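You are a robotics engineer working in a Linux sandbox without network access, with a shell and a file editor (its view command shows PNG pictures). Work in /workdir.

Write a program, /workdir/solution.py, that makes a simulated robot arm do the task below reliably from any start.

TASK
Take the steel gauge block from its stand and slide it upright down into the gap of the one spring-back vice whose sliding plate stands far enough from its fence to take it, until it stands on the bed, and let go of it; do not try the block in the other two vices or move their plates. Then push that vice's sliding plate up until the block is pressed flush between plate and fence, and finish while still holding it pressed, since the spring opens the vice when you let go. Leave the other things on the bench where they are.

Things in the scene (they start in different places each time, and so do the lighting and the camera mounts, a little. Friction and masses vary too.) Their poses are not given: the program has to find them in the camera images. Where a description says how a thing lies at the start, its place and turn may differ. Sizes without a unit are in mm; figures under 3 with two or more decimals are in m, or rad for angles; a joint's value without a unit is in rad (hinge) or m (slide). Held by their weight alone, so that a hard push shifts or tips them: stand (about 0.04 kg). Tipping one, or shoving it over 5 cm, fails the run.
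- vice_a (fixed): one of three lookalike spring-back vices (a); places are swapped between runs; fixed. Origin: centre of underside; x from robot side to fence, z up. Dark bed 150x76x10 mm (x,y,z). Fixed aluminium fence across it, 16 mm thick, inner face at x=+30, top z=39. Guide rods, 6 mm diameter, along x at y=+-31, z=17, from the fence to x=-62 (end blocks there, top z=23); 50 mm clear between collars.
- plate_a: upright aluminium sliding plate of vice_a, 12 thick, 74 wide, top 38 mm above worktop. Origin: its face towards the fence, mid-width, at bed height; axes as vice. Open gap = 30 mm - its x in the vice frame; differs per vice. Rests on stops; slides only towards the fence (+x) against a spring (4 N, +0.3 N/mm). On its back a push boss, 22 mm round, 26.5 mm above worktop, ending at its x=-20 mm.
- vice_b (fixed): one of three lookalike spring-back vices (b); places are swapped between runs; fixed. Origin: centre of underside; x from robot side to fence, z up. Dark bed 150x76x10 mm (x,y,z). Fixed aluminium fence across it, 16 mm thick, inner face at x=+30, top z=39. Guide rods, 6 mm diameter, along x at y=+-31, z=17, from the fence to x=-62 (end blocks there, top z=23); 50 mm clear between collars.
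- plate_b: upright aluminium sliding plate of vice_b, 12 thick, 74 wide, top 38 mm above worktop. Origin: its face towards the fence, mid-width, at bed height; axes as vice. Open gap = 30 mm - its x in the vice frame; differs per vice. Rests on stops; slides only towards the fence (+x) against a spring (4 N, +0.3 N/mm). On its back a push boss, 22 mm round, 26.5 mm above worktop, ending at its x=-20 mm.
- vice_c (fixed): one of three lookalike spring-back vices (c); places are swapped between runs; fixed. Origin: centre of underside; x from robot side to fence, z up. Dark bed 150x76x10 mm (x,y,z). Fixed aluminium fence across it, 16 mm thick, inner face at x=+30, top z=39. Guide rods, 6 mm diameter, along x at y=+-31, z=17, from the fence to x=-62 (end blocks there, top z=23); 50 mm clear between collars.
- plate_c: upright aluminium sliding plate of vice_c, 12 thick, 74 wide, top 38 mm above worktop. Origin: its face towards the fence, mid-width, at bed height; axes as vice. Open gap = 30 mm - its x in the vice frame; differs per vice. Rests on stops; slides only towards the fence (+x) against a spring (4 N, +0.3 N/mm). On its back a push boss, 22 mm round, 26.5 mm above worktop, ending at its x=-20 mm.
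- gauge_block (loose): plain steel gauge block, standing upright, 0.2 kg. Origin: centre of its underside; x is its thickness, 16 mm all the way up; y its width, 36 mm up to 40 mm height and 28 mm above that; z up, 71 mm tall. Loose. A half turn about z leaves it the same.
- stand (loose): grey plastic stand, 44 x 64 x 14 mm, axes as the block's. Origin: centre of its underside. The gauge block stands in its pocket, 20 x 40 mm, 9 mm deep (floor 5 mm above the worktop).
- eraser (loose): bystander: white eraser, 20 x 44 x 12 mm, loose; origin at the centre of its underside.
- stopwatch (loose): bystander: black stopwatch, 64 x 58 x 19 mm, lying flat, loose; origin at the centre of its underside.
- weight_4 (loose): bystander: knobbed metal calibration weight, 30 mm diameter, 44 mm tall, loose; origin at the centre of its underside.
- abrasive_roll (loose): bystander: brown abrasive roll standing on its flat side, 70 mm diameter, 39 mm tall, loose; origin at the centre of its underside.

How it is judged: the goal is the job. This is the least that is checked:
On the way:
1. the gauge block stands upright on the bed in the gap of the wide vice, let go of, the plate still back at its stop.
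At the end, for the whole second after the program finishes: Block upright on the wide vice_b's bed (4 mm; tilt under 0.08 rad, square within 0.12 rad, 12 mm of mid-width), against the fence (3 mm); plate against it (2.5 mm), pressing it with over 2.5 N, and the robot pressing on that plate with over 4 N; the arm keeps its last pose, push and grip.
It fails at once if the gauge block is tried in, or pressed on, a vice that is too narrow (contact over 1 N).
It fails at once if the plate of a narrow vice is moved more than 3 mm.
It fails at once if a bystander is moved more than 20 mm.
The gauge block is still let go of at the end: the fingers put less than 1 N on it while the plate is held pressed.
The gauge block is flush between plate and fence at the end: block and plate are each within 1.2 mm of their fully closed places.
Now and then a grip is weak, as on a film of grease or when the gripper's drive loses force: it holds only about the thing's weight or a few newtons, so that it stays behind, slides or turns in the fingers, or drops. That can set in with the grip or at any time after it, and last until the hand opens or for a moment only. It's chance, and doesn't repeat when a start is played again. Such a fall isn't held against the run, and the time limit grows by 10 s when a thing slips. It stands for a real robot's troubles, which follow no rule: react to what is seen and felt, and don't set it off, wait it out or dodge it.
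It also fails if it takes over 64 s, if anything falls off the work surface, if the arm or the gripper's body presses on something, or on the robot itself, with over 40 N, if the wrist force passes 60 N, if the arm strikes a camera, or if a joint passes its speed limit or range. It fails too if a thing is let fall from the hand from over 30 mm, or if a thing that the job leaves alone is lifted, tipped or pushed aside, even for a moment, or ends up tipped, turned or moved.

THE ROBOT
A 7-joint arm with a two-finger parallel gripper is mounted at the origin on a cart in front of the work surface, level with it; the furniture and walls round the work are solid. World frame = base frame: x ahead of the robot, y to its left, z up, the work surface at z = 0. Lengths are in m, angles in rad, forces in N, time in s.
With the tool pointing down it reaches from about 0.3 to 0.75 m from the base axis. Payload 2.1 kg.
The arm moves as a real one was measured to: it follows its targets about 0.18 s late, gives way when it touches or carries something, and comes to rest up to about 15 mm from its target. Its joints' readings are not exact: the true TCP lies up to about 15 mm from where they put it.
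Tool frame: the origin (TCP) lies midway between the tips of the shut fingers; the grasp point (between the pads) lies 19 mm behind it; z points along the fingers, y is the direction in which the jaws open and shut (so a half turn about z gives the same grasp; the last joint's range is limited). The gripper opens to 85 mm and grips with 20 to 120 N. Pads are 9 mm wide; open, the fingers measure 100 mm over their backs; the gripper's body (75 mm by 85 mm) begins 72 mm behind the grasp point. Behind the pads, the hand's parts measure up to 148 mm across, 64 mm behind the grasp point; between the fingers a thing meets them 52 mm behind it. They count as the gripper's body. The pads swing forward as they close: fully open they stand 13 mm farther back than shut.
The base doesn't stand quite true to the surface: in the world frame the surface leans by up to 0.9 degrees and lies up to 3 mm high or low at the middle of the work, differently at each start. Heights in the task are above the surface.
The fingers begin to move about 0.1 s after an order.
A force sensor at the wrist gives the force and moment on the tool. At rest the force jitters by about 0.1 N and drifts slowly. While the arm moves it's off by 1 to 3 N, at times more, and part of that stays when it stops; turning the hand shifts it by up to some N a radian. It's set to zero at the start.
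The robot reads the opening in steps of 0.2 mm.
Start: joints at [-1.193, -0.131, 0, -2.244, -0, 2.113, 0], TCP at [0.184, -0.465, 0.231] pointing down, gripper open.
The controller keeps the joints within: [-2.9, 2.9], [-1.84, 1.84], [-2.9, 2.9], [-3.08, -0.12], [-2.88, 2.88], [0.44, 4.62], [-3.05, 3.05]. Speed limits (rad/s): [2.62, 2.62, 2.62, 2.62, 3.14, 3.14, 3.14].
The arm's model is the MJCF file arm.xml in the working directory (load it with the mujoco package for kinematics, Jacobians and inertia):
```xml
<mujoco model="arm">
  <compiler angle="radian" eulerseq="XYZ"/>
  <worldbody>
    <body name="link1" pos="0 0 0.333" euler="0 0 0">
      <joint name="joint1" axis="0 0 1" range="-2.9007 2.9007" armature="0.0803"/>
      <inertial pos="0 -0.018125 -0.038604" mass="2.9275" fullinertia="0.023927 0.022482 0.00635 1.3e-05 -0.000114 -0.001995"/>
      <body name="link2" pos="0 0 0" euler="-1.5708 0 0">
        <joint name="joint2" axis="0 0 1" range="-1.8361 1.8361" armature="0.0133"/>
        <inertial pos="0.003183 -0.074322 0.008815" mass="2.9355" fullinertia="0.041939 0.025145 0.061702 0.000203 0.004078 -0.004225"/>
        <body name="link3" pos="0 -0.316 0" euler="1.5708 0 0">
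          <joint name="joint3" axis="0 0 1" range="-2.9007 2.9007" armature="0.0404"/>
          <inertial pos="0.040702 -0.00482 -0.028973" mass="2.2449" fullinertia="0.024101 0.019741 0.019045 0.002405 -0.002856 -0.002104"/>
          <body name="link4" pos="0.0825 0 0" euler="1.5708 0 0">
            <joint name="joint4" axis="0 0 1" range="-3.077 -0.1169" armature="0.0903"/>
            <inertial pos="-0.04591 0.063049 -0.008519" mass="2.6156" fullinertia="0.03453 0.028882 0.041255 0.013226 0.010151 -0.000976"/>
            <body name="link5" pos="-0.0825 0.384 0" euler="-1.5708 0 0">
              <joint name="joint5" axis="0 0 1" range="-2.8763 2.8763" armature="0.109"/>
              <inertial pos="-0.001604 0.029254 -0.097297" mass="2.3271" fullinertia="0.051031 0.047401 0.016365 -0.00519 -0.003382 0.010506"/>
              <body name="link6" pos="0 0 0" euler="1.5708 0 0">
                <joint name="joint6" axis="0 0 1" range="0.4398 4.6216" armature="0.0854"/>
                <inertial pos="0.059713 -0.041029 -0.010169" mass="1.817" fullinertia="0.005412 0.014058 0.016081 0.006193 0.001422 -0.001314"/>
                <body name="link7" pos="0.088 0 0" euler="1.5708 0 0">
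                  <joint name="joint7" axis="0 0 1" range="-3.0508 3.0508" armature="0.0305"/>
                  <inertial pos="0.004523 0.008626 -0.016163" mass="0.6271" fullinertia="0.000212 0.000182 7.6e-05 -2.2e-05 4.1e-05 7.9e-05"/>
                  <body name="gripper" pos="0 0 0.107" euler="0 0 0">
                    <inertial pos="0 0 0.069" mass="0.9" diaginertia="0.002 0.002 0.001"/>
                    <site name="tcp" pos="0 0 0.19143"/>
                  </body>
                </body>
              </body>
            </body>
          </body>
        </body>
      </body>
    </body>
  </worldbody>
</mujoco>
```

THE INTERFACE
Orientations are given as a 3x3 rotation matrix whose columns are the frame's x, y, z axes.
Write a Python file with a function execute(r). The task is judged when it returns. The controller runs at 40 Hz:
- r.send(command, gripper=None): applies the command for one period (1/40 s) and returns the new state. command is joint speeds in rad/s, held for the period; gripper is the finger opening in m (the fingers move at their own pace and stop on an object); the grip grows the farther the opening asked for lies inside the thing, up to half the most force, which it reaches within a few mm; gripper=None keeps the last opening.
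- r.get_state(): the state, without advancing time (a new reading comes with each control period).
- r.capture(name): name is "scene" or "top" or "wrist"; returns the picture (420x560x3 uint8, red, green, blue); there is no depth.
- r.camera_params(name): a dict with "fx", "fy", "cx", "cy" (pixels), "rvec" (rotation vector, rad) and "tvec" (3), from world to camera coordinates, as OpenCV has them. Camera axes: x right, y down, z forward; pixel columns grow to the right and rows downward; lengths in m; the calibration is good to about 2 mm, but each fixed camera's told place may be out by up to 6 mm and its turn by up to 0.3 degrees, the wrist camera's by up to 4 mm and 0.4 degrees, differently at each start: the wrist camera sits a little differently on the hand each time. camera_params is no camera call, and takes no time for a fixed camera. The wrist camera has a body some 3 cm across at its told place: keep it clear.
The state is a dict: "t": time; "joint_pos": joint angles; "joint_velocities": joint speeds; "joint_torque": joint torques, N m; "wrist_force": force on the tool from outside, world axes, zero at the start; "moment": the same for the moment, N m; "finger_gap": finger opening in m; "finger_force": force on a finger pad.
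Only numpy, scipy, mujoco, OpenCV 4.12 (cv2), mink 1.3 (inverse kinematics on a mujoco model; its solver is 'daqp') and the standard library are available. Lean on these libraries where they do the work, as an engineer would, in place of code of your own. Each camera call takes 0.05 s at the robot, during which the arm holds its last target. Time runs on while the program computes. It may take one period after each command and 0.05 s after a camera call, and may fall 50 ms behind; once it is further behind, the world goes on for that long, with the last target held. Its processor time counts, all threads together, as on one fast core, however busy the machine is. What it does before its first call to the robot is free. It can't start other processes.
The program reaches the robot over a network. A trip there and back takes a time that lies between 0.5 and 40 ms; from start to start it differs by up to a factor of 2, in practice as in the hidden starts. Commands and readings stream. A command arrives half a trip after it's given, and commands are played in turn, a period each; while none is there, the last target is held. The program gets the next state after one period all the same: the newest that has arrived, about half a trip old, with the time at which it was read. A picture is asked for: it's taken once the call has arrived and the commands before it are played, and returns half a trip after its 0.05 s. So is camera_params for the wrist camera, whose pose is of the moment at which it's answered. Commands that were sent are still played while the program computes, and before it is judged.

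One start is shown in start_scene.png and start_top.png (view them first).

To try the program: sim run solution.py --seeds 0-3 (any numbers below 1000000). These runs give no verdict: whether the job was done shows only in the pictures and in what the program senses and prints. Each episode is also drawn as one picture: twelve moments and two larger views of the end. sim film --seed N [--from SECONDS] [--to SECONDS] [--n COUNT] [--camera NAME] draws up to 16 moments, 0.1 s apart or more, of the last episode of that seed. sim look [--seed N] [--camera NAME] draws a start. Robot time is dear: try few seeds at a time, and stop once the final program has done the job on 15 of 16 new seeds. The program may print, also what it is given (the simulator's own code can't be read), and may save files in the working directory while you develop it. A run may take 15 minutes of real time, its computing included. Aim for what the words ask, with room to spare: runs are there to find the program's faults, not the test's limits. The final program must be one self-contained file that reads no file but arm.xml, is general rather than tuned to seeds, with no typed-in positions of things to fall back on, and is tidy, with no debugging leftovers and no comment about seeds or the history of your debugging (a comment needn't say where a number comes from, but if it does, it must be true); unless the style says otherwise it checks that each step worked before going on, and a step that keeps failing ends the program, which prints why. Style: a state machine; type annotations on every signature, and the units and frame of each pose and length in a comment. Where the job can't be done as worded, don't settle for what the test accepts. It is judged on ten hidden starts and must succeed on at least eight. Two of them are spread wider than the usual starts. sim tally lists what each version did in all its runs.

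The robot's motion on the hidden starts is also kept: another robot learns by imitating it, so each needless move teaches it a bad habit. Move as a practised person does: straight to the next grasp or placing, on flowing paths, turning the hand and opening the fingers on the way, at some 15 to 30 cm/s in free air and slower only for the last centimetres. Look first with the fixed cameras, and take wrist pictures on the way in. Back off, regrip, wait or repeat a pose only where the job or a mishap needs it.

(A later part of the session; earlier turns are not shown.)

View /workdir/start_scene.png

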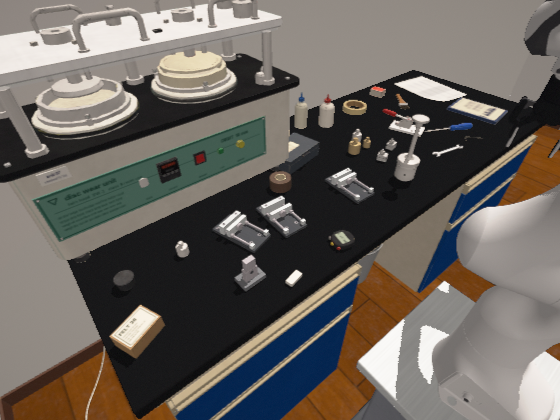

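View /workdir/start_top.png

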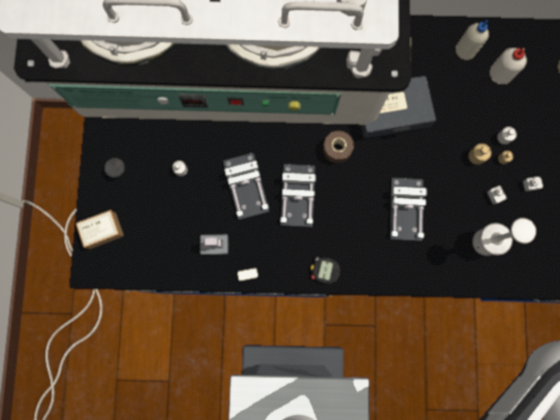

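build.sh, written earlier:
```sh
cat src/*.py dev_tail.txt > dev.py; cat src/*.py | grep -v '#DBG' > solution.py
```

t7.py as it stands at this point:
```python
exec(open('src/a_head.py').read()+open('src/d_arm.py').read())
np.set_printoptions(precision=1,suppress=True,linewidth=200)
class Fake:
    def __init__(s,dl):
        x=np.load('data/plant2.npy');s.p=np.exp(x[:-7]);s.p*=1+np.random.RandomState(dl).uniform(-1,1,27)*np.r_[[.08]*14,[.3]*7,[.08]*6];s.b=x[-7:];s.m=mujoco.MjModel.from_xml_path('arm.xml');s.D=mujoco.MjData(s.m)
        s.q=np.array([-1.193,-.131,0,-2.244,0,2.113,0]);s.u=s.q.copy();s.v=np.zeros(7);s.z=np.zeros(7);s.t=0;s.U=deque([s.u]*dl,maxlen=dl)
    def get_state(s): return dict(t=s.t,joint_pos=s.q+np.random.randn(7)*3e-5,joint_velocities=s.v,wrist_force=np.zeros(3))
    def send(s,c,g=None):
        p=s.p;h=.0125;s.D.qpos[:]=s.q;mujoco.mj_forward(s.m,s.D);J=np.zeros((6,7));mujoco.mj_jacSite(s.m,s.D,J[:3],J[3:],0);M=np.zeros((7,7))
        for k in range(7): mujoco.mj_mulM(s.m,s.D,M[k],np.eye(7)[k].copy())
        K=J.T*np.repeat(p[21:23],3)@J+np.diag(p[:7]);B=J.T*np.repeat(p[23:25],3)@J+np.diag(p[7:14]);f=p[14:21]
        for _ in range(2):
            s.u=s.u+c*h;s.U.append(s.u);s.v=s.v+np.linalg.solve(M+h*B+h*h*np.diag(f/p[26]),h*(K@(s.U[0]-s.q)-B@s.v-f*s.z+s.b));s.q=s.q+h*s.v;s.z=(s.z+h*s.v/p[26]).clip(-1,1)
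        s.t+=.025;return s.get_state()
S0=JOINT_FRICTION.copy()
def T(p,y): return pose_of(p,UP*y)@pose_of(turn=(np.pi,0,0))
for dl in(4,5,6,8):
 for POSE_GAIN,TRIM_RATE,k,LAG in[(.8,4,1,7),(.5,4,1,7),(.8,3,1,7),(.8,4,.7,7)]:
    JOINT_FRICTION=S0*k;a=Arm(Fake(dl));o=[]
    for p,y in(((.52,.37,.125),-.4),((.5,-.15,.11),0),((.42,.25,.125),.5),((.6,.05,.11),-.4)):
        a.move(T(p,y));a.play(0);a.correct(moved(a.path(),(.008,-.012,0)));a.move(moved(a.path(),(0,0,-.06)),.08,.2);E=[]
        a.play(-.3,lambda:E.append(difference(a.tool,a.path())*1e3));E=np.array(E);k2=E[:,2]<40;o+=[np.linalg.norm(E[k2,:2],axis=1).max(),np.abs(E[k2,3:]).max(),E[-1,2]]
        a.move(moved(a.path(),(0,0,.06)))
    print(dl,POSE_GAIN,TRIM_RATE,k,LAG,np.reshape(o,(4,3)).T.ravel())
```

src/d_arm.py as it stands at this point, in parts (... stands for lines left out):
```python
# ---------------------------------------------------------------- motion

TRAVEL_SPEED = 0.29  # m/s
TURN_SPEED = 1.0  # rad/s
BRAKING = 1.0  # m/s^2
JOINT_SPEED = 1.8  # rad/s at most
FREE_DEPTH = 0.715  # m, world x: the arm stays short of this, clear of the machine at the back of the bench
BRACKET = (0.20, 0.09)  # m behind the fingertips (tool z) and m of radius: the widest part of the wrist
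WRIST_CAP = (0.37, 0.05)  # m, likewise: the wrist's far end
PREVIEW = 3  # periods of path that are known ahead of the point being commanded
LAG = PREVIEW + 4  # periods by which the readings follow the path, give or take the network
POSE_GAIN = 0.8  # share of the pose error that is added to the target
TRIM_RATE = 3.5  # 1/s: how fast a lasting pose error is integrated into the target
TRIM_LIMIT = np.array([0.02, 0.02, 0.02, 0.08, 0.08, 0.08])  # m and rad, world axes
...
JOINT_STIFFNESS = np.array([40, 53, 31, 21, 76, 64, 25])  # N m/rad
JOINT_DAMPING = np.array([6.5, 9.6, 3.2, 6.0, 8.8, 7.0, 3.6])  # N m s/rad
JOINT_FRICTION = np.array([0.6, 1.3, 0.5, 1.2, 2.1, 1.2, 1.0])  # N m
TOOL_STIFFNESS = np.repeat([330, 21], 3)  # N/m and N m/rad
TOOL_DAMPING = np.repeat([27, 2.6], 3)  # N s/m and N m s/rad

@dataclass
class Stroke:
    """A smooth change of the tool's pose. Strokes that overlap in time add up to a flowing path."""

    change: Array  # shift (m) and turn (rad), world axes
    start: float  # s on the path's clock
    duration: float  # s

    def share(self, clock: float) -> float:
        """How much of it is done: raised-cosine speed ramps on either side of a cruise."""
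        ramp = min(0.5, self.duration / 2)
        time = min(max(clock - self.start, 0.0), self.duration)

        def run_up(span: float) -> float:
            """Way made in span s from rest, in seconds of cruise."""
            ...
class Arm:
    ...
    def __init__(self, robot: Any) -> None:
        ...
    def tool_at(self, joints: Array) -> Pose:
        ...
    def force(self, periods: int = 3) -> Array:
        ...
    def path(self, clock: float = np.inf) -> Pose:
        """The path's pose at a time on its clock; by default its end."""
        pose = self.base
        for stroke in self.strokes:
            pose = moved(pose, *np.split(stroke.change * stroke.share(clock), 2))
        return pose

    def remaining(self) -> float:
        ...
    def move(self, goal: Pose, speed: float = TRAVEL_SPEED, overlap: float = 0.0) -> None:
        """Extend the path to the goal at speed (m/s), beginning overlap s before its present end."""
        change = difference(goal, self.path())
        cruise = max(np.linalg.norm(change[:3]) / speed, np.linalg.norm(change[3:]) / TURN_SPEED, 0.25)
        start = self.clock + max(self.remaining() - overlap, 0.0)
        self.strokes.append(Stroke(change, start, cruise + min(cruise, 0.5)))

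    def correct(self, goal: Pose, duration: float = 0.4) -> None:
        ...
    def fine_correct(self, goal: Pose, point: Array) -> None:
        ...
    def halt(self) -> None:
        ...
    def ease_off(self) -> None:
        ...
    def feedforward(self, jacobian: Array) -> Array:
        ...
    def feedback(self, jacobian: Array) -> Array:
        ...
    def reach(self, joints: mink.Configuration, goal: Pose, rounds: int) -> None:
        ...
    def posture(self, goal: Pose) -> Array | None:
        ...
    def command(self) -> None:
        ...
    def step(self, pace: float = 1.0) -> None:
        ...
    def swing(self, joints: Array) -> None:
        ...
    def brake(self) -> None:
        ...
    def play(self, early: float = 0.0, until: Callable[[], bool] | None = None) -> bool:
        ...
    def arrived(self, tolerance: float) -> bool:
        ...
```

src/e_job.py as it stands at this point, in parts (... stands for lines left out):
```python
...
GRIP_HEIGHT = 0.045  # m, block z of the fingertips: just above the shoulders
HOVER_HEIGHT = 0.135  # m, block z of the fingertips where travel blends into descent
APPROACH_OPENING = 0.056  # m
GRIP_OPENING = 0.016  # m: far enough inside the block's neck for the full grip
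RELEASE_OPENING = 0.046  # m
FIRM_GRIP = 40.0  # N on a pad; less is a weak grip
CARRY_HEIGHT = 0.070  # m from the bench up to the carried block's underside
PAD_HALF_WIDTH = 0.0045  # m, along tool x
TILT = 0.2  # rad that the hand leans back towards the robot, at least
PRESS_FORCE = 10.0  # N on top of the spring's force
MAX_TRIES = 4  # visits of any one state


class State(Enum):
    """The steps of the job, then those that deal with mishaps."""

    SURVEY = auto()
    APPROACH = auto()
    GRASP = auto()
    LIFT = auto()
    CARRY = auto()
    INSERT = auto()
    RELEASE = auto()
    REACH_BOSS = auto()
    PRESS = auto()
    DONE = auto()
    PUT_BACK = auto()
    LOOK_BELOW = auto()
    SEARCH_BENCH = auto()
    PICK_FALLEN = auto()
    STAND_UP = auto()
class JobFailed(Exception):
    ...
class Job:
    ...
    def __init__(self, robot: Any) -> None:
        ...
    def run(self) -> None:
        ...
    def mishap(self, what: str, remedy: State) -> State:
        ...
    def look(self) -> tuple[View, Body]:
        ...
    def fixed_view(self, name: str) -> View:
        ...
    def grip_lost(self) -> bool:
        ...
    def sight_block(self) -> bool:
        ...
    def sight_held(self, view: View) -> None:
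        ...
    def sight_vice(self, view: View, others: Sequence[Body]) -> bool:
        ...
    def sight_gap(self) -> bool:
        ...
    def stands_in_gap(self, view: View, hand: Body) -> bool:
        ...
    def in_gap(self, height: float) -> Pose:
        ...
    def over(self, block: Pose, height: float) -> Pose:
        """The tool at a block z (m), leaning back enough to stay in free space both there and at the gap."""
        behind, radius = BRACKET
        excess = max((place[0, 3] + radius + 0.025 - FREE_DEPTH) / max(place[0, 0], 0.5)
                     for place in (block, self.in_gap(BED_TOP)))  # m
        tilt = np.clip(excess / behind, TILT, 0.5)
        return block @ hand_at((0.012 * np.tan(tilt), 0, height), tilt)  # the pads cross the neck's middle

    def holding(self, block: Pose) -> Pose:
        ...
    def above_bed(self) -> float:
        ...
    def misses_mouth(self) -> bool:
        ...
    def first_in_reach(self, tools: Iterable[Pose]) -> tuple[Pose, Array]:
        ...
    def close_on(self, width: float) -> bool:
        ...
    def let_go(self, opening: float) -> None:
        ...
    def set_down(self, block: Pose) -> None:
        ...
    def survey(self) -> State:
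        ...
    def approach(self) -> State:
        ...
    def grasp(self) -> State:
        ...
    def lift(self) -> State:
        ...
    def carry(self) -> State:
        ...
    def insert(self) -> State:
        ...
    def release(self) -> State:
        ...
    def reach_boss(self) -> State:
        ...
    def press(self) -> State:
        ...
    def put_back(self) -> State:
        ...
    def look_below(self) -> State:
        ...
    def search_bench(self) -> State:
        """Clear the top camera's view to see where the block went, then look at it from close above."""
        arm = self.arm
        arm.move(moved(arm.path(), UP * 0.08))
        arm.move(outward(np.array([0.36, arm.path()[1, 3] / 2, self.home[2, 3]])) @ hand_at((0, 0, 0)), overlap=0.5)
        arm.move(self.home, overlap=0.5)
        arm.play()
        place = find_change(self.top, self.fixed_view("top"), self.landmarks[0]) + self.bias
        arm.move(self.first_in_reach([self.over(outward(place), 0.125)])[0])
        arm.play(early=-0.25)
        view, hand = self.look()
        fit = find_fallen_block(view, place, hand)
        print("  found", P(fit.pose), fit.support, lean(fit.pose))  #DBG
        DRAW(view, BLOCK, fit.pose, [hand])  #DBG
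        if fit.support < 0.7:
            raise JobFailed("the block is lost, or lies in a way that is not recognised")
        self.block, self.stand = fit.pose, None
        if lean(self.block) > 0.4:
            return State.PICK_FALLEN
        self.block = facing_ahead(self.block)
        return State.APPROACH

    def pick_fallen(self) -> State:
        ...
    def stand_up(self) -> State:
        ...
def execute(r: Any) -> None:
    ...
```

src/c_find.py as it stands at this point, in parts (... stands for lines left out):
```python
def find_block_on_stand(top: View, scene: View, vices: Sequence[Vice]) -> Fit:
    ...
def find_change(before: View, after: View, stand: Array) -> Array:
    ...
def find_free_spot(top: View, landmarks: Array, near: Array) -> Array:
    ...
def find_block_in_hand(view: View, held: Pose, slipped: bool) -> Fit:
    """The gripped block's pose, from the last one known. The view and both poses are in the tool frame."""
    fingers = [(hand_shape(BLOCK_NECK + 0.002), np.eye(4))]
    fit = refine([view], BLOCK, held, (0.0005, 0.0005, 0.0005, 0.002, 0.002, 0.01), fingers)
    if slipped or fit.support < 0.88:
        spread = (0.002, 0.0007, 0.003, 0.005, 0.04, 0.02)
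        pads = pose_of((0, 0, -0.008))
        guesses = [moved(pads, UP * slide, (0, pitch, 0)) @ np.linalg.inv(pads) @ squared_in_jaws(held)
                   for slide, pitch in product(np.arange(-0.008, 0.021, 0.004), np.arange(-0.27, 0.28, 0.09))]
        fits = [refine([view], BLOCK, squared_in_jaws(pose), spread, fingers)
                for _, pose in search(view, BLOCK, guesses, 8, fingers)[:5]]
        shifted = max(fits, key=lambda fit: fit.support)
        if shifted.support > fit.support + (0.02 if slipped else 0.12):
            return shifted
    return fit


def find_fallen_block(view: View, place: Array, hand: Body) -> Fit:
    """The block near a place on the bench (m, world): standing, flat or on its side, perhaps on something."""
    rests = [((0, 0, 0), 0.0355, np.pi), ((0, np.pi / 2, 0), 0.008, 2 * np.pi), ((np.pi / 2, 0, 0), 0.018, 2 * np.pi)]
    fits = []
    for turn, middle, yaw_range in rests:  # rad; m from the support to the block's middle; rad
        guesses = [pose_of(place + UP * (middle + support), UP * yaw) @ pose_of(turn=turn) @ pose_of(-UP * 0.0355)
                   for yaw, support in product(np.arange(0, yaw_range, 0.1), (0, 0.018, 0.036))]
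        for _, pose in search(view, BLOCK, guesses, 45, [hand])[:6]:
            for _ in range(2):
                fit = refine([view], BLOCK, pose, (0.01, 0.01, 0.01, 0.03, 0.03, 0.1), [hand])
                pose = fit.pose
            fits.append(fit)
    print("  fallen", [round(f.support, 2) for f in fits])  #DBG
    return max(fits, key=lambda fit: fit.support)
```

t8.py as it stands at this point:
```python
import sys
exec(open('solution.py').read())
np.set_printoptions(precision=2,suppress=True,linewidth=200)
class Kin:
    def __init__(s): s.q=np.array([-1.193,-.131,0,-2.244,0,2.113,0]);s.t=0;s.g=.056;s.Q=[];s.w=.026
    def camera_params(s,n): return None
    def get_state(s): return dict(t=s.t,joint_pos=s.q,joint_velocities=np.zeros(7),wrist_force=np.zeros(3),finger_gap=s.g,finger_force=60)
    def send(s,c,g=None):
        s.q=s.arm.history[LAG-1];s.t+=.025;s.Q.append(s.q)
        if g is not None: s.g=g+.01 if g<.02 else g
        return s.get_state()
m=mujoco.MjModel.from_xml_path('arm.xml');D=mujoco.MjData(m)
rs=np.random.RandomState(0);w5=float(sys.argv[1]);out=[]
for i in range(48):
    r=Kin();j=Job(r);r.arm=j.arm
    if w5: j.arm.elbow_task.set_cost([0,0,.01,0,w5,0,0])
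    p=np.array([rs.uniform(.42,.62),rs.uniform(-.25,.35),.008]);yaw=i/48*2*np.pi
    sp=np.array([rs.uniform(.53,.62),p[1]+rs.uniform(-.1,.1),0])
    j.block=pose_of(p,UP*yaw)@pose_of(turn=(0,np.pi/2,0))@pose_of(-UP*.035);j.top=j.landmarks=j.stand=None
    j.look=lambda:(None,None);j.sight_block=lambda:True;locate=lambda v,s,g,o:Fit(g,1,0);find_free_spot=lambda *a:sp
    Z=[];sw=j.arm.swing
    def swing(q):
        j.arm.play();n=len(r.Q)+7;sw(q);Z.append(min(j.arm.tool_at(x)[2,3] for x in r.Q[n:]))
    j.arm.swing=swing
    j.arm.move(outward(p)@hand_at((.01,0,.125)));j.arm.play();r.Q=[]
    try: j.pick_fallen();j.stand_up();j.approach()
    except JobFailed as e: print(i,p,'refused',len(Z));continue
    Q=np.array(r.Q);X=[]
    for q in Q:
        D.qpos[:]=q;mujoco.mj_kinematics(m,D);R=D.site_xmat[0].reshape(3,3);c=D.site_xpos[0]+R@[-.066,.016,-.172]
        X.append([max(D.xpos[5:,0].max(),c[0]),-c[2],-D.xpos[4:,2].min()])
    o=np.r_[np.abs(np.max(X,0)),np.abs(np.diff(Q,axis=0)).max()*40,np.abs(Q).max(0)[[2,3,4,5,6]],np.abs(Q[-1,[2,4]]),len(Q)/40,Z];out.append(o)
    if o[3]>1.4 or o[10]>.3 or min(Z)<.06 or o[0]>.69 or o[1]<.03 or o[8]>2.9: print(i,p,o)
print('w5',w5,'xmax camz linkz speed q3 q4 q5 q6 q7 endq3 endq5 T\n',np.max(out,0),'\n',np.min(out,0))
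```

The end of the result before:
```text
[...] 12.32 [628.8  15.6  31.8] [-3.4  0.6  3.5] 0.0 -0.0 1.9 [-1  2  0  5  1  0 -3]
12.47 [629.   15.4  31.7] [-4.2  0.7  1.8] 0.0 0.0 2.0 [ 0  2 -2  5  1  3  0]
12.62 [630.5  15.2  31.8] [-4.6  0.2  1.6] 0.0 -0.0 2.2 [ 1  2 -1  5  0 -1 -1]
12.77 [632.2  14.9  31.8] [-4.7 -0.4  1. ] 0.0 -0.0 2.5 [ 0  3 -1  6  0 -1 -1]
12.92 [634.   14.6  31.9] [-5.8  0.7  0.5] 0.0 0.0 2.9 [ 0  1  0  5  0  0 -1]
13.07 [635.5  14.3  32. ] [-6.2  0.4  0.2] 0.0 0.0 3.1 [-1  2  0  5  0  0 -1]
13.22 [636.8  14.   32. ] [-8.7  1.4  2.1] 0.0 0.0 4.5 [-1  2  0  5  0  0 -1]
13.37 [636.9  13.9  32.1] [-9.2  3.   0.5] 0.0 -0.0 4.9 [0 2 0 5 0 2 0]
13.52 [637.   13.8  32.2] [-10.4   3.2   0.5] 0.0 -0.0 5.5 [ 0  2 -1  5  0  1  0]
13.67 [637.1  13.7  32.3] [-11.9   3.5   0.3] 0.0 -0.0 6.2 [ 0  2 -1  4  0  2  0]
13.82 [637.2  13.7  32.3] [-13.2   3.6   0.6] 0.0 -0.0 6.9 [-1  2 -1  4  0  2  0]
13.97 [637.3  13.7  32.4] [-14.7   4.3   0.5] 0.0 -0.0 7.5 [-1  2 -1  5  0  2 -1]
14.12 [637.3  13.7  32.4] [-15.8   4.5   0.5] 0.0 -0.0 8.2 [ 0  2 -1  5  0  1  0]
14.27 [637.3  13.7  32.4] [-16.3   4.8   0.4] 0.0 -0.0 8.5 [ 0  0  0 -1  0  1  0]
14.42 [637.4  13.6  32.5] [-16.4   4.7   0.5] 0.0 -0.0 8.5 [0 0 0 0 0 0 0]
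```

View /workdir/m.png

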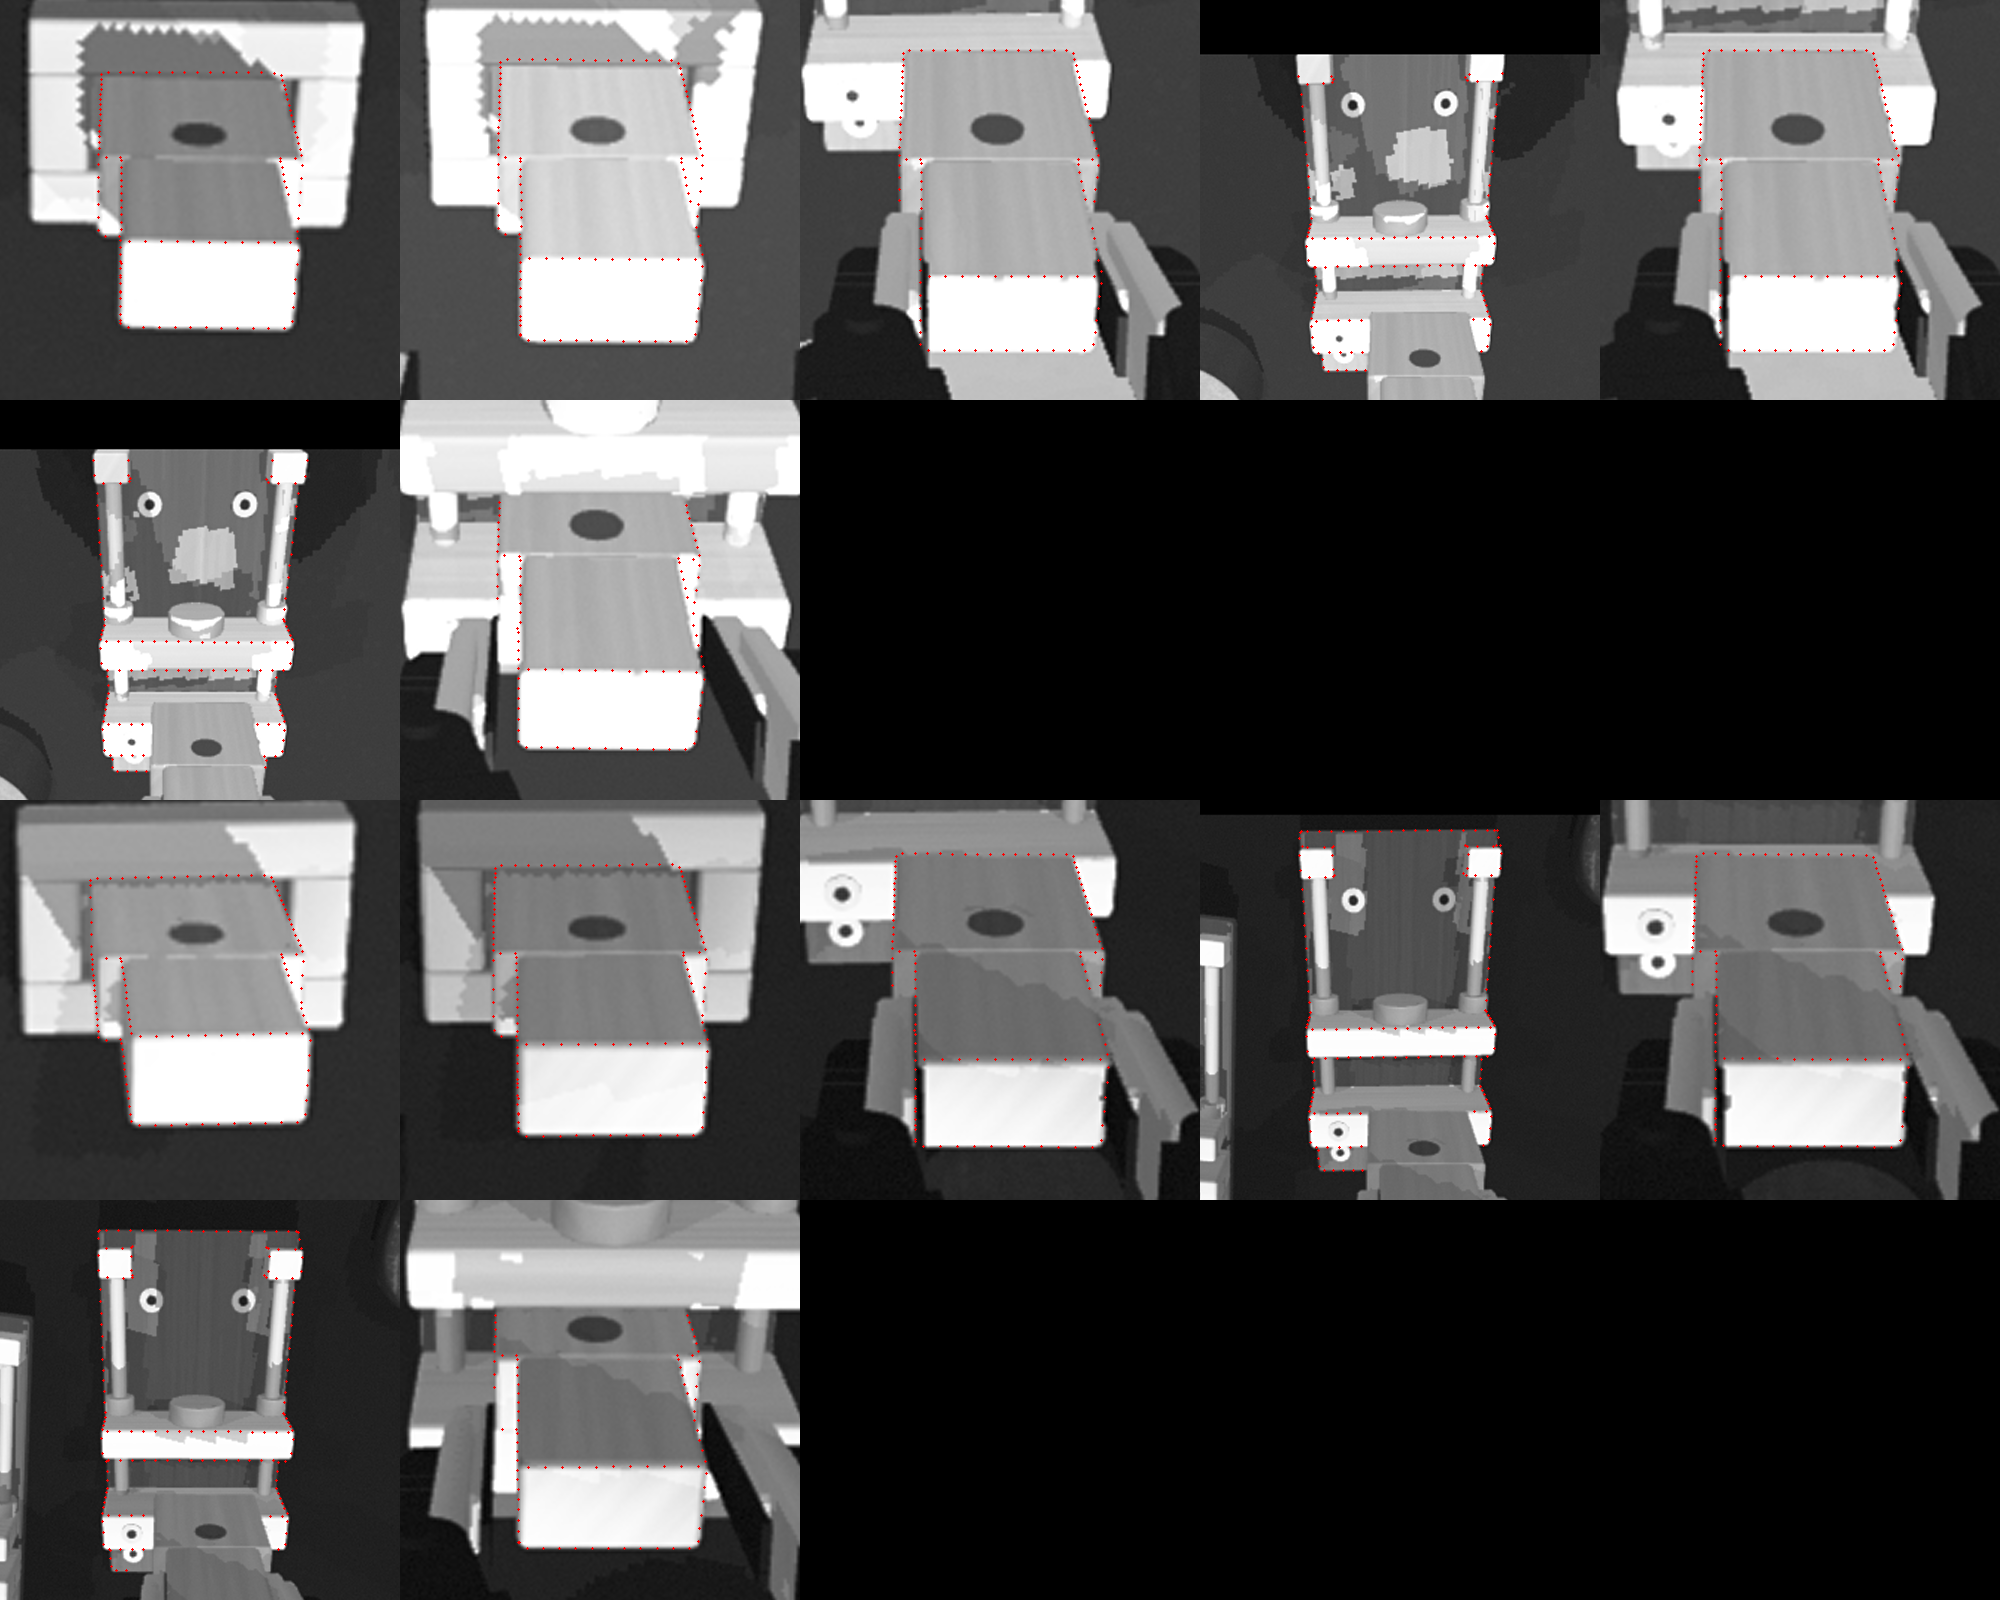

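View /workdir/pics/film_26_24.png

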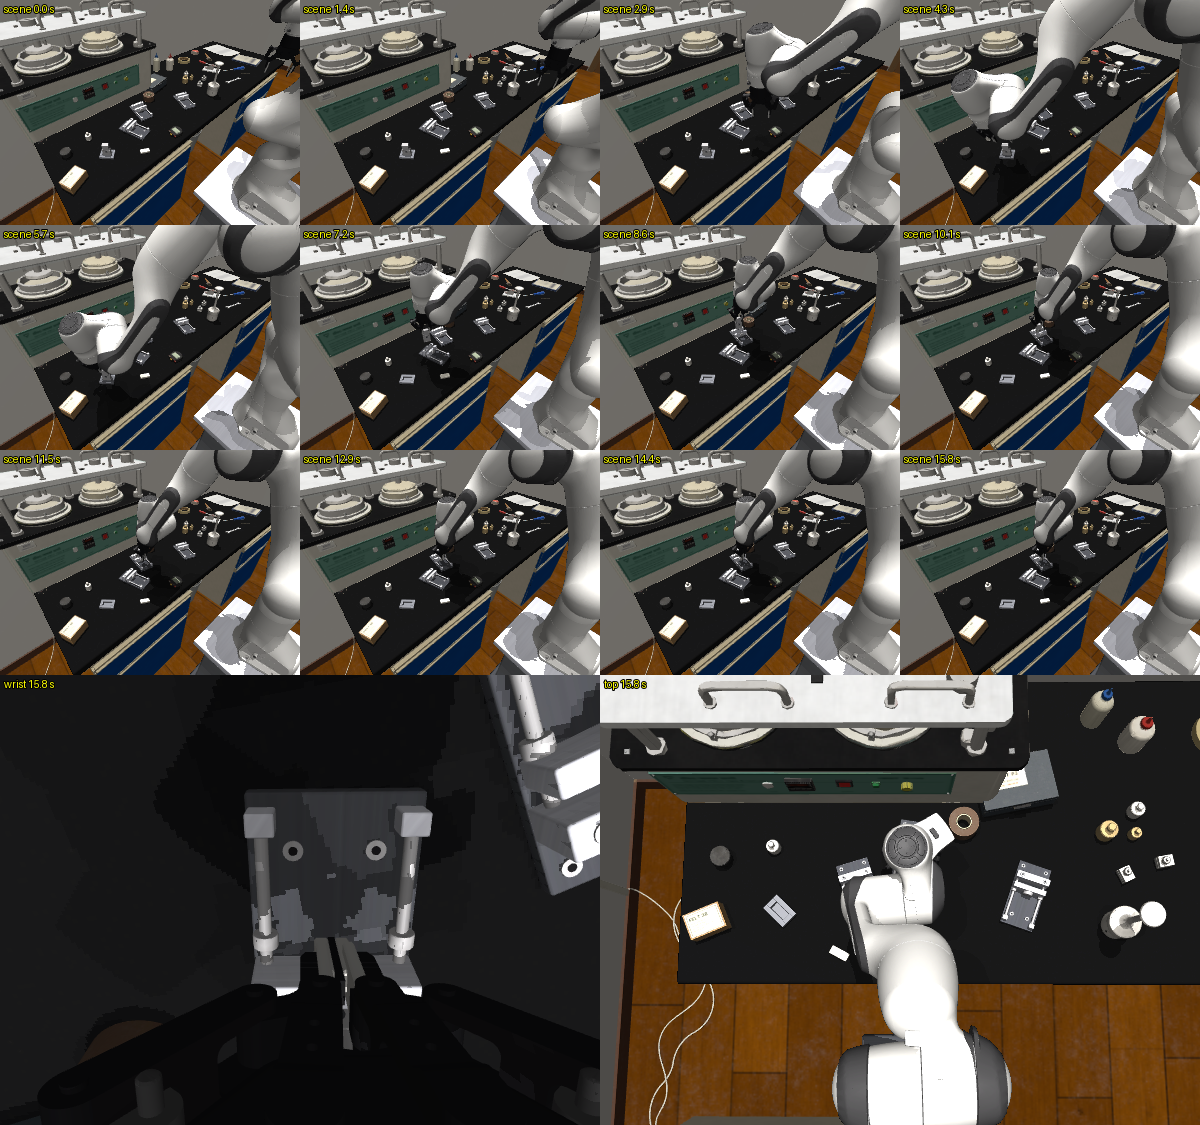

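```bash
cd /workdir; cat > t9.py <<'E'
import sys
s=open('t8.py').read();exec(s[:s.index('rs=np')])
rs=np.random.RandomState(int(sys.argv[1]));out=[]
for i in range(60):
    r=Kin();j=Job(r);r.arm=a=j.arm
    b=(rs.uniform(.38,.64),rs.uniform(.14,.42),rs.uniform(-.85,.85));v=(rs.choice([.42,.44,.47,.55,.62,.65]),rs.uniform(-.35,.18),rs.uniform(-.6,.6))
    j.block=pose_of((*b[:2],.005),UP*b[2]);j.vice=Vice(pose_of((*v[:2],0),UP*v[2]),.024);j.stand=None
    j.sight_block=j.sight_gap=lambda:True;j.look=lambda:(0,0);j.sight_held=lambda v:0
    N=[]
    for f in(j.approach,j.grasp,j.lift,j.carry,j.insert,j.reach_boss): f();N.append(len(r.Q))
    Q=np.array(r.Q);sp=np.abs(np.diff(Q,axis=0)).max(1)*40;k=sp.argmax()
    o=np.r_[sp[k],np.searchsorted(N,k),np.abs(Q).max(0)[2:]];out.append(o)
    if o[0]>1.75 or o[4]>1.1 or o[5]>3.1: print(np.array(b),np.array(v),o)
print('speed phase q3 q4 q5 q6 q7',np.max(out,0))
E
export OMP_NUM_THREADS=1; for w in 1 2 3; do python t9.py $w > o.$w.txt & done; wait; cat o.*.txt; rm o.*.txt
```

```text
[ 0.56  0.2  -0.4 ] [ 0.44 -0.02  0.55] [2.11 3.   0.01 2.79 0.53 2.91 1.13]
[0.4  0.27 0.41] [ 0.65  0.02 -0.52] [3.6  0.   0.75 3.02 1.11 3.13 1.14]
[ 0.4   0.18 -0.58] [ 0.55 -0.04  0.56] [2.1  3.   0.02 2.95 0.46 2.8  1.45]
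[ 0.58  0.32 -0.78] [ 0.65 -0.03  0.08] [2.11 3.   0.02 2.79 0.5  2.92 1.75]
[ 0.62  0.4  -0.83] [0.42 0.04 0.31] [1.89 3.   0.01 2.91 0.34 3.03 1.61]
[ 0.61  0.36 -0.42] [ 0.65 -0.03  0.39] [2.17 3.   0.02 2.8  0.53 2.85 1.44]
speed phase q3 q4 q5 q6 q7 [3.6  5.   0.75 3.02 1.11 3.13 1.76]
[ 0.42  0.34 -0.65] [ 0.47 -0.01  0.38] [2.18 3.   0.02 2.94 0.42 2.95 1.68]
[ 0.57  0.32 -0.49] [ 0.42 -0.04  0.34] [1.78 3.   0.01 2.88 0.51 2.98 1.27]
[ 0.59  0.29 -0.47] [0.44 0.08 0.36] [1.95 3.   0.01 2.84 0.29 3.02 1.2 ]
[ 0.38  0.17 -0.55] [ 0.65 -0.3  -0.26] [3.44 0.   0.36 3.02 0.9  2.9  1.85]
[ 0.52  0.15 -0.82] [ 0.42 -0.16  0.11] [2.21 3.   0.02 2.79 0.48 2.95 1.46]
[ 0.4   0.2  -0.12] [0.47 0.03 0.42] [2.23 3.   0.02 2.96 0.4  2.96 0.95]
[ 0.47  0.24 -0.28] [0.44 0.12 0.58] [1.83 3.   0.01 2.87 0.38 2.98 1.1 ]
[ 0.6   0.17 -0.23] [0.65 0.17 0.59] [2.27 3.   0.03 2.76 0.75 2.89 1.2 ]
[0.48 0.21 0.53] [ 0.65 -0.09 -0.52] [1.53 2.   0.03 2.94 0.72 3.14 0.86]
speed phase q3 q4 q5 q6 q7 [3.44 3.   0.36 3.02 0.9  3.14 1.86]
[0.48 0.17 0.26] [ 0.65  0.03 -0.57] [2.52 2.   0.04 2.94 0.88 3.18 1.22]
[ 0.59  0.23 -0.81] [ 0.42 -0.01  0.27] [2.07 3.   0.01 2.91 0.41 3.02 1.48]
[0.47 0.24 0.04] [0.42 0.14 0.41] [2.03 3.   0.01 2.88 0.27 3.03 0.69]
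[ 0.46  0.38 -0.01] [0.65 0.07 0.57] [2.28 3.   0.02 3.   0.8  2.93 1.44]
[ 0.48  0.2  -0.44] [0.65 0.16 0.24] [2.26 3.   0.02 2.91 0.81 2.91 1.6 ]
[ 0.39  0.27 -0.57] [ 0.47 -0.2   0.58] [2.06 3.   0.02 2.98 0.44 2.74 1.6 ]
[ 0.54  0.18 -0.46] [0.62 0.05 0.17] [1.86 3.   0.01 2.75 0.34 2.82 1.11]
[ 0.52  0.42 -0.77] [ 0.65 -0.01  0.09] [1.87 3.   0.02 2.88 0.49 2.92 1.87]
speed phase q3 q4 q5 q6 q7 [2.52 3.   0.04 3.   0.88 3.18 1.87]
```

```bash
cd /workdir; cat > ed.py <<'E'
def edit(p,*pairs):
    s=open(p).read()
    for a,b in pairs:
        assert a in s,a
        s=s.replace(a,b)
    open(p,'w').write(s)
E
python - <<'E'
from ed import edit
edit('src/d_arm.py',
("BRAKING = ","INNER_RADIUS = 0.38  # m from the base axis: paths bow round this, so that the elbow does not fold up\nBRAKING = "),
("    duration: float  # s\n","    duration: float  # s\n    bow: Array | float = 0.0  # m, world axes: how far its middle lies off the straight line\n"),
("            pose = moved(pose, *np.split(stroke.change * stroke.share(clock), 2))","            share = stroke.share(clock)\n            pose = moved(pose, share * (stroke.change[:3] + 4 * (1 - share) * stroke.bow), share * stroke.change[3:])"),
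('''        change = difference(goal, self.path())
        cruise = max(np.linalg.norm(change[:3]) / speed, np.linalg.norm(change[3:]) / TURN_SPEED, 0.25)
''','''        end = self.path()
        change = difference(goal, end)
        base_turn = np.arctan2(goal[1, 3], goal[0, 3]) - np.arctan2(end[1, 3], end[0, 3])  # rad
        wrist_turn = np.linalg.norm(change[3:] - UP * base_turn)  # rad
        cruise = max(np.linalg.norm(change[:3]) / speed, wrist_turn / TURN_SPEED, 0.25)  # s
        middle = (goal + end)[:3, 3] * (0.5, 0.5, 0)
        radius = min(INNER_RADIUS, np.linalg.norm(goal[:2, 3]), np.linalg.norm(end[:2, 3]))  # m
        bow = middle * max(radius / np.linalg.norm(middle) - 1, 0)
'''),("cruise + min(cruise, 0.5)))","cruise + min(cruise, 0.5), bow))"),("TURN_SPEED = 1.0","TURN_SPEED = 1.2"))
edit('src/e_job.py',("TILT, 0.5)","TILT, MAX_TILT)"),("PRESS_FORCE = ","MAX_TILT = 0.38  # rad, at most\nPRESS_FORCE = "),
("        arm.move(outward(np.array([0.36, arm.path()[1, 3] / 2, self.home[2, 3]])) @ hand_at((0, 0, 0)), overlap=0.5)\n        arm.move(self.home, overlap=0.5)","        arm.move(self.home, overlap=0.3)"),
("        arm.move(moved(arm.path(), UP * 0.08))\n","        arm.move(moved(arm.path(), UP * (self.home - arm.path())[2, 3]))\n"))
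s=open('src/c_find.py').read();a=s.index("    fit = refine([view], BLOCK, held");b=s.index("def find_fallen")
open('src/c_find.py','w').write(s[:a]+'''    unmoved = refine([view], BLOCK, held, (0.0005, 0.0005, 0.0005, 0.002, 0.002, 0.01), fingers)
    starts = [held]
    if slipped or unmoved.support < 0.72:
        pads = pose_of((0, 0, -0.008))  # tool frame: the block turns about this
        guesses = [moved(pads, UP * slide, (0, pitch, 0)) @ np.linalg.inv(pads) @ squared_in_jaws(held)
                   for slide, pitch in product(np.arange(-0.008, 0.021, 0.004), np.arange(-0.27, 0.28, 0.09))]
        starts += [squared_in_jaws(pose) for _, pose in search(view, BLOCK, guesses, 10, fingers)[:5]]
    shifted = max((refine([view], BLOCK, start, (0.002, 0.0007, 0.003, 0.005, 0.04, 0.02), fingers)
                   for start in starts), key=lambda fit: fit.support)
    return shifted if shifted.support > unmoved.support + (0.02 if slipped else 0.12) else unmoved


'''+s[b:])
edit('t9.py',("o[5]>3.1","o[5]>3.1 or o[3]>2.93"))
edit('t8.py',("j.top=j.landmarks","j.vice=Vice(pose_of((.5,0,0)),.024);j.top=j.landmarks"))
E
sh build.sh; export OMP_NUM_THREADS=1; for w in 1 2 3; do python t9.py $w > o.$w.txt & done; python t8.py 0; wait; cat o.*.txt; rm o.*.txt; sim run dev.py --seeds 30-35 | grep -v -e '^ *\[' -e printed -e support -e drawn
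```

```text
0 [0.53 0.18 0.01] refused 0
2 [ 0.61 -0.02  0.01] refused 0
3 [0.53 0.31 0.01] [ 0.64  0.03  0.09  3.6   0.84  2.67  0.21  4.56  1.01  0.    0.   14.15  0.08  0.11  0.11]
5 [0.62 0.23 0.01] refused 0
17 [ 0.59 -0.19  0.01] [ 0.62  0.07  0.13  3.04  0.14  2.25  1.66  3.94  1.28  0.    0.19 14.25  0.08  0.11  0.11]
19 [ 0.48 -0.18  0.01] [ 0.52  0.11  0.14  1.44  0.06  2.8   1.6   3.81  1.13  0.    0.25 13.47  0.08  0.11  0.11]
21 [ 0.53 -0.09  0.01] refused 1
25 [ 0.56 -0.09  0.01] refused 1
26 [0.47 0.1  0.01] refused 1
41 [0.62 0.26 0.01] refused 0
42 [ 0.57 -0.15  0.01] refused 0
46 [0.61 0.12 0.01] refused 0
47 [ 0.57 -0.06  0.01] refused 0
w5 0.0 xmax camz linkz speed q3 q4 q5 q6 q7 endq3 endq5 T
 [ 0.64  0.11  0.14  3.6   0.84  2.85  1.66  4.56  1.56  0.    0.27 15.12  0.08  0.11  0.11] 
 [ 0.51  0.03  0.06  1.2   0.    2.25  0.    3.72  0.    0.    0.   13.03  0.08  0.11  0.11]
[ 0.56  0.2  -0.4 ] [ 0.44 -0.02  0.55] [1.82 3.   0.01 2.79 0.53 2.91 1.13]
[0.4  0.27 0.41] [ 0.65  0.02 -0.52] [2.12 2.   0.01 2.93 1.11 3.13 1.14]
[ 0.4   0.18 -0.58] [ 0.55 -0.04  0.56] [1.78 3.   0.01 2.82 0.46 2.8  1.45]
[ 0.58  0.32 -0.78] [ 0.65 -0.03  0.08] [2.11 3.   0.02 2.79 0.5  2.92 1.75]
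[ 0.62  0.4  -0.83] [0.42 0.04 0.31] [1.89 3.   0.01 2.91 0.34 3.03 1.61]
[ 0.61  0.36 -0.42] [ 0.65 -0.03  0.39] [2.17 3.   0.02 2.8  0.53 2.85 1.44]
speed phase q3 q4 q5 q6 q7 [2.17 5.   0.02 2.93 1.11 3.13 1.76]
[ 0.42  0.34 -0.65] [ 0.47 -0.01  0.38] [1.84 3.   0.01 2.76 0.42 2.95 1.68]
[ 0.57  0.32 -0.49] [ 0.42 -0.04  0.34] [1.78 3.   0.01 2.88 0.51 2.98 1.27]
[ 0.59  0.29 -0.47] [0.44 0.08 0.36] [1.8  3.   0.01 2.84 0.29 3.02 1.2 ]
[ 0.52  0.15 -0.82] [ 0.42 -0.16  0.11] [1.86 3.   0.01 2.79 0.48 2.95 1.46]
[ 0.4   0.2  -0.12] [0.47 0.03 0.42] [1.8  3.   0.01 2.83 0.4  2.96 0.95]
[ 0.47  0.24 -0.28] [0.44 0.12 0.58] [1.8  3.   0.01 2.8  0.38 2.98 1.1 ]
[ 0.6   0.17 -0.23] [0.65 0.17 0.59] [2.6  3.   0.04 2.75 0.71 2.88 1.16]
[0.48 0.21 0.53] [ 0.65 -0.09 -0.52] [1.53 2.   0.03 2.88 0.72 3.14 0.86]
speed phase q3 q4 q5 q6 q7 [2.6  3.   0.04 2.93 0.9  3.14 1.85]
[0.48 0.17 0.26] [ 0.65  0.03 -0.57] [2.21 2.   0.04 2.9  0.78 3.18 1.2 ]
[ 0.59  0.23 -0.81] [ 0.42 -0.01  0.27] [1.88 3.   0.01 2.91 0.41 3.02 1.48]
[ 0.46  0.38 -0.01] [0.65 0.07 0.57] [2.21 3.   0.02 2.87 0.78 2.92 1.42]
[ 0.48  0.2  -0.44] [0.65 0.16 0.24] [2.24 3.   0.02 2.85 0.81 2.91 1.6 ]
[ 0.39  0.27 -0.57] [ 0.47 -0.2   0.58] [1.88 3.   0.02 2.79 0.44 2.74 1.6 ]
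[ 0.52  0.42 -0.77] [ 0.65 -0.01  0.09] [1.87 3.   0.02 2.82 0.49 2.92 1.87]
speed phase q3 q4 q5 q6 q7 [2.24 3.   0.04 2.92 0.81 3.18 1.87]
seed 30: ran (14.62 s, 0.37 s of it while the program computed)
  peaks (forces smoothed over 0.04 s; joint_speed as a share of its limit): {'wrist_N': 17.6, 'joint_speed': 0.3}
    tag 8471
       gaps [24.0, 11.0, 9.8] [ 612.9   69.1   -0.6    0.1   -0.3 -156.1] [414.5 213.6   5.   -0.6  -1.1 384. ] 0.93
      block [428.6 217.4   4.3 -17.2 -26.5 386.5] 0.88
      block [428.5 218.    3.3 -21.2 -24.1 396.4] 0.9
      gripped [ -14.6    0.3   42.8   -2.9 -232.8  -10.4] 0.025872 61 [-0.1 -0.8 -1.2]
      held [ -14.3    0.2   42.3    0.7 -235.9    9.1] 0.92
      vice [ 626.6   65.9    4.2  -12.9   -5.5 -153. ] 0.95 -0.6 block in vice [13.8  8.2 63.6 14.4 10.1 -0.3]
      held [ -14.1    0.1   42.6    0.9 -236.    13.5] 0.86
      vice [ 626.1   66.2    3.6  -15.6   -5.7 -152. ] 0.95 -0.6 block in vice [18.1 -0.3 60.3  3.4  3.6 -6.1]
      down [17.9 -0.1  9.9  3.6  0.5 -5.3] [-1.2 -0.7  3.1]
      in gap [  0.3  -0.2  -0.2  -9.4 -17.3  -1. ] 0.91
      pressed [ -10.6   -0.8   27.2   -6.  -189.8   -6.2] [-16.7   5.4   1.4] 23.1
    Done: the plate is held against the block with 17.3 N.
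seed 31: ran (18.27 s, 0.38 s of it while the program computed)
  peaks (forces smoothed over 0.04 s; joint_speed as a share of its limit): {'wrist_N': 17.62, 'joint_speed': 0.29}
    tag f14e
       gaps [24.0, 11.2, 9.2] [ 628.2 -139.6   -0.2    0.    -0.5 -133.1] [567.8 198.8   4.9   0.3  -0.8 -81.3] 0.95
      block [569.5 193.1   9.5   4.  -31.8 -87.3] 0.94
      block [568.4 194.3  10.2   5.2 -33.5 -68.1] 0.98
      gripped [ -14.4    0.    43.8    2.8 -241.   -18.5] 0.025872 61 [-1.4 -0.3  0.6]
      weak at 5.5167 20.92104434967041
    5.6 s: the grip gave way in the lift
      block [567.9 194.9  10.7   1.1 -21.3 -46.7] 0.97
      block [567.8 194.8  10.5  -0.5 -20.9 -52.3] 0.9
      gripped [ -14.4   -0.2   42.4   -1.2 -241.2    3.9] 0.025872 61 [-1.   0.2 -1.8]
      held [ -13.9   -0.1   43.     3.  -239.9    5.6] 0.83
      vice [ 626.7 -147.8    5.3   -5.4  -13.2 -121.2] 0.91 -0.4 block in vice [ 19.4   4.8  67.1   7.5  15.  -14.2]
      held [ -14.2   -0.2   42.7    6.2 -242.    10.6] 0.88
      vice [ 626.5 -147.6    5.5   -6.6  -11.7 -121.8] 0.91 -0.5 block in vice [16.7  1.2 58.5  6.3  4.3 -4.5]
      down [17.6 -0.3  9.2  4.7  1.  -4.1] [-1.1  0.7  3.3]
      in gap [ 0.9 -0.2 -1.  -0.  -5.6 -3.9] 0.84
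      pressed [ -10.6    0.9   27.     3.8 -186.2    5.4] [-17.5   0.4   0.1] 25.9
    Done: the plate is held against the block with 17.5 N.
seed 32: ran (15.39 s, 0.36 s of it while the program computed)
  peaks (forces smoothed over 0.04 s; joint_speed as a share of its limit): {'wrist_N': 18.22, 'joint_speed': 0.44}
    tag 46bf
       gaps [24.8, 11.5, 9.2] [ 560.6 -108.6    0.    -0.1   -0.2   65.2] [ 501.8  256.2    5.1    1.    -0.  -445. ] 0.95
      block [ 508.9  243.4   10.4   -7.4  -28.7 -460.3] 0.79
      block [ 509.   242.9    8.7   -2.4  -23.6 -440.9] 0.94
      gripped [ -11.8    0.1   43.3    4.6 -206.2  -18.8] 0.025872 61 [ 0.   0.1 -1. ]
      held [ -11.6    0.    43.7    0.3 -203.8    1.7] 0.95
      vice [ 564.9 -126.2    5.8  -15.8   -0.    73.8] 0.96 0.1 block in vice [ 19.2   6.   67.8  15.2  -1.2 -12.8]
      held [ -11.5    0.    43.7    0.5 -202.3   -0.5] 0.94
      vice [ 564.7 -125.7    4.7  -17.     5.6   73.9] 0.96 -0.0 block in vice [18.1  2.3 60.6  5.9 -6.7  0. ]
      down [ 18.4  -0.5   9.6  -0.7 -10.4   2.1] [-0.8 -0.1  3.3]
      in gap [  0.5  -0.6  -0.2  -5.  -28.7  10.5] 0.97
      pressed [ -10.2    0.3   26.8    5.5 -189.8    6.5] [-17.5  -4.4   1.5] 23.5
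    Done: the plate is held against the block with 17.8 N.
seed 33: ran (16.24 s, 0.38 s of it while the program computed)
  peaks (forces smoothed over 0.04 s; joint_speed as a share of its limit): {'wrist_N': 17.89, 'joint_speed': 0.31}
    tag 9d39
       gaps [24.0, 11.0, 9.2] [578.1 -22.8   0.2  -0.   -0.   20.3] [391.4 387.7   4.9   0.5   0.5 591. ] 0.95
      block [399.6 387.2   7.2  -6.   -7.  585.6] 0.92
      block [399.  387.6   7.1  -5.   -8.3 595.6] 0.95
      gripped [ -12.1    0.    43.6    1.2 -200.4   -9.8] 0.025872 62 [-0.3 -0.5 -0.7]
      held [ -11.3   -0.    43.7    0.6 -201.     8.1] 0.89
      vice [584.4 -29.9   3.5 -13.4   2.1  20.7] 0.89 -0.2 block in vice [17.7  7.9 67.7 13.4  0.4 -4.4]
      held [ -11.2   -0.1   44.     1.  -201.2    9.4] 0.88
      vice [584.2 -29.7   3.  -15.4   3.5  21.7] 0.89 -0.2 block in vice [18.3  2.4 60.   7.5  0.7 -3.1]
      down [18.4  0.   8.6  4.2 -2.9 -4.1] [-1.3  0.8  3.1]
      in gap [  0.7   0.   -0.8   1.6 -10.9  13.8] 0.91
      pressed [  -9.6   -0.6   26.7   -0.2 -184.7    0.8] [-17.4  -1.4   0.9] 26.6
    Done: the plate is held against the block with 17.4 N.
seed 34: ran (15.55 s, 0.29 s of it while the program computed)
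  peaks (forces smoothed over 0.04 s; joint_speed as a share of its limit): {'wrist_N': 18.21, 'joint_speed': 0.3}
    tag c198
       gaps [24.0, 11.0, 8.8] [ 459.  -200.4   -0.1    0.1    0.   161. ] [403.6 329.5   5.    0.5  -0.1 200.5] 0.96
      block [416.3 337.6   5.3   7.9  -9.  232.4] 0.98
      block [415.3 337.8   6.1   6.8 -14.4 229.3] 0.97
      gripped [ -12.3    0.5   44.1   -2.6 -196.3    3.3] 0.025872 61 [ 1.1 -0.4 -0.1]
      held [ -11.8   -0.2   44.1    3.7 -194.5   18.6] 0.95
      vice [ 466.9 -201.6    0.5   -3.     2.5  169.7] 0.9 -0.3 block in vice [ 23.3  12.   68.7   8.8  -2.1 -25.6]
      held [ -11.7   -0.1   44.1    3.8 -193.7   18.8] 0.96
      vice [ 466.9 -201.5   -0.1   -7.4    7.1  168.7] 0.94 -0.5 block in vice [18.4  1.5 60.6  6.9 -5.  -1.2]
      down [17.7 -0.1  9.3  4.  -5.6  0.8] [-1.1  1.3  3.9]
      in gap [-0.1 -0.5 -0.3 -5.7 -4.  20. ] 0.95
      pressed [  -9.5   -0.1   26.6    1.4 -198.8    8.1] [-16.9  -6.2   2.5] 18.6
    Done: the plate is held against the block with 17.7 N.
seed 35: ran (15.74 s, 0.38 s of it while the program computed)
  peaks (forces smoothed over 0.04 s; joint_speed as a share of its limit): {'wrist_N': 18.14, 'joint_speed': 0.4}
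    tag 3ab8
       gaps [24.2, 11.0, 9.0] [613.8  26.4  -0.1  -0.1  -0.3 168.9] [ 392.9  297.9    5.2    0.6   -0.8 -295. ] 0.95
      block [ 404.1  295.3    9.     8.8  -12.6 -278.9] 0.89
      block [ 402.9  296.1    9.4    6.8  -11.4 -285.6] 0.91
      gripped [ -12.4    0.6   43.1   -4.8 -217.6    6.5] 0.025872 61 [ 0.6  0.4 -1.7]
      held [ -12.1    0.2   43.4    0.4 -215.8    7.6] 0.99
      vice [621.9  18.9   4.6  -9.2  -3.6 168.1] 0.95 -0.1 block in vice [ 19.9   6.2  67.6   9.2   1.4 -10.2]
      held [ -12.     0.1   43.4    0.8 -214.7    9.7] 0.98
      vice [621.8  18.9   4.4 -12.4  -5.  167.7] 0.96 -0.2 block in vice [17.4  2.  59.4  7.6  2.2 -2. ]
      down [19.2 -0.1  8.5  1.6 -4.2 -0.9] [-0.3 -0.1  3.4]
      in gap [ 0.8 -0.2 -0.9  1.6 -4.  -1.4] 0.91
      pressed [ -10.1    0.6   26.5    4.4 -186.     5. ] [-16.7  -5.1   0.2] 26.6
    Done: the plate is held against the block with 17.3 N.
6 run
```

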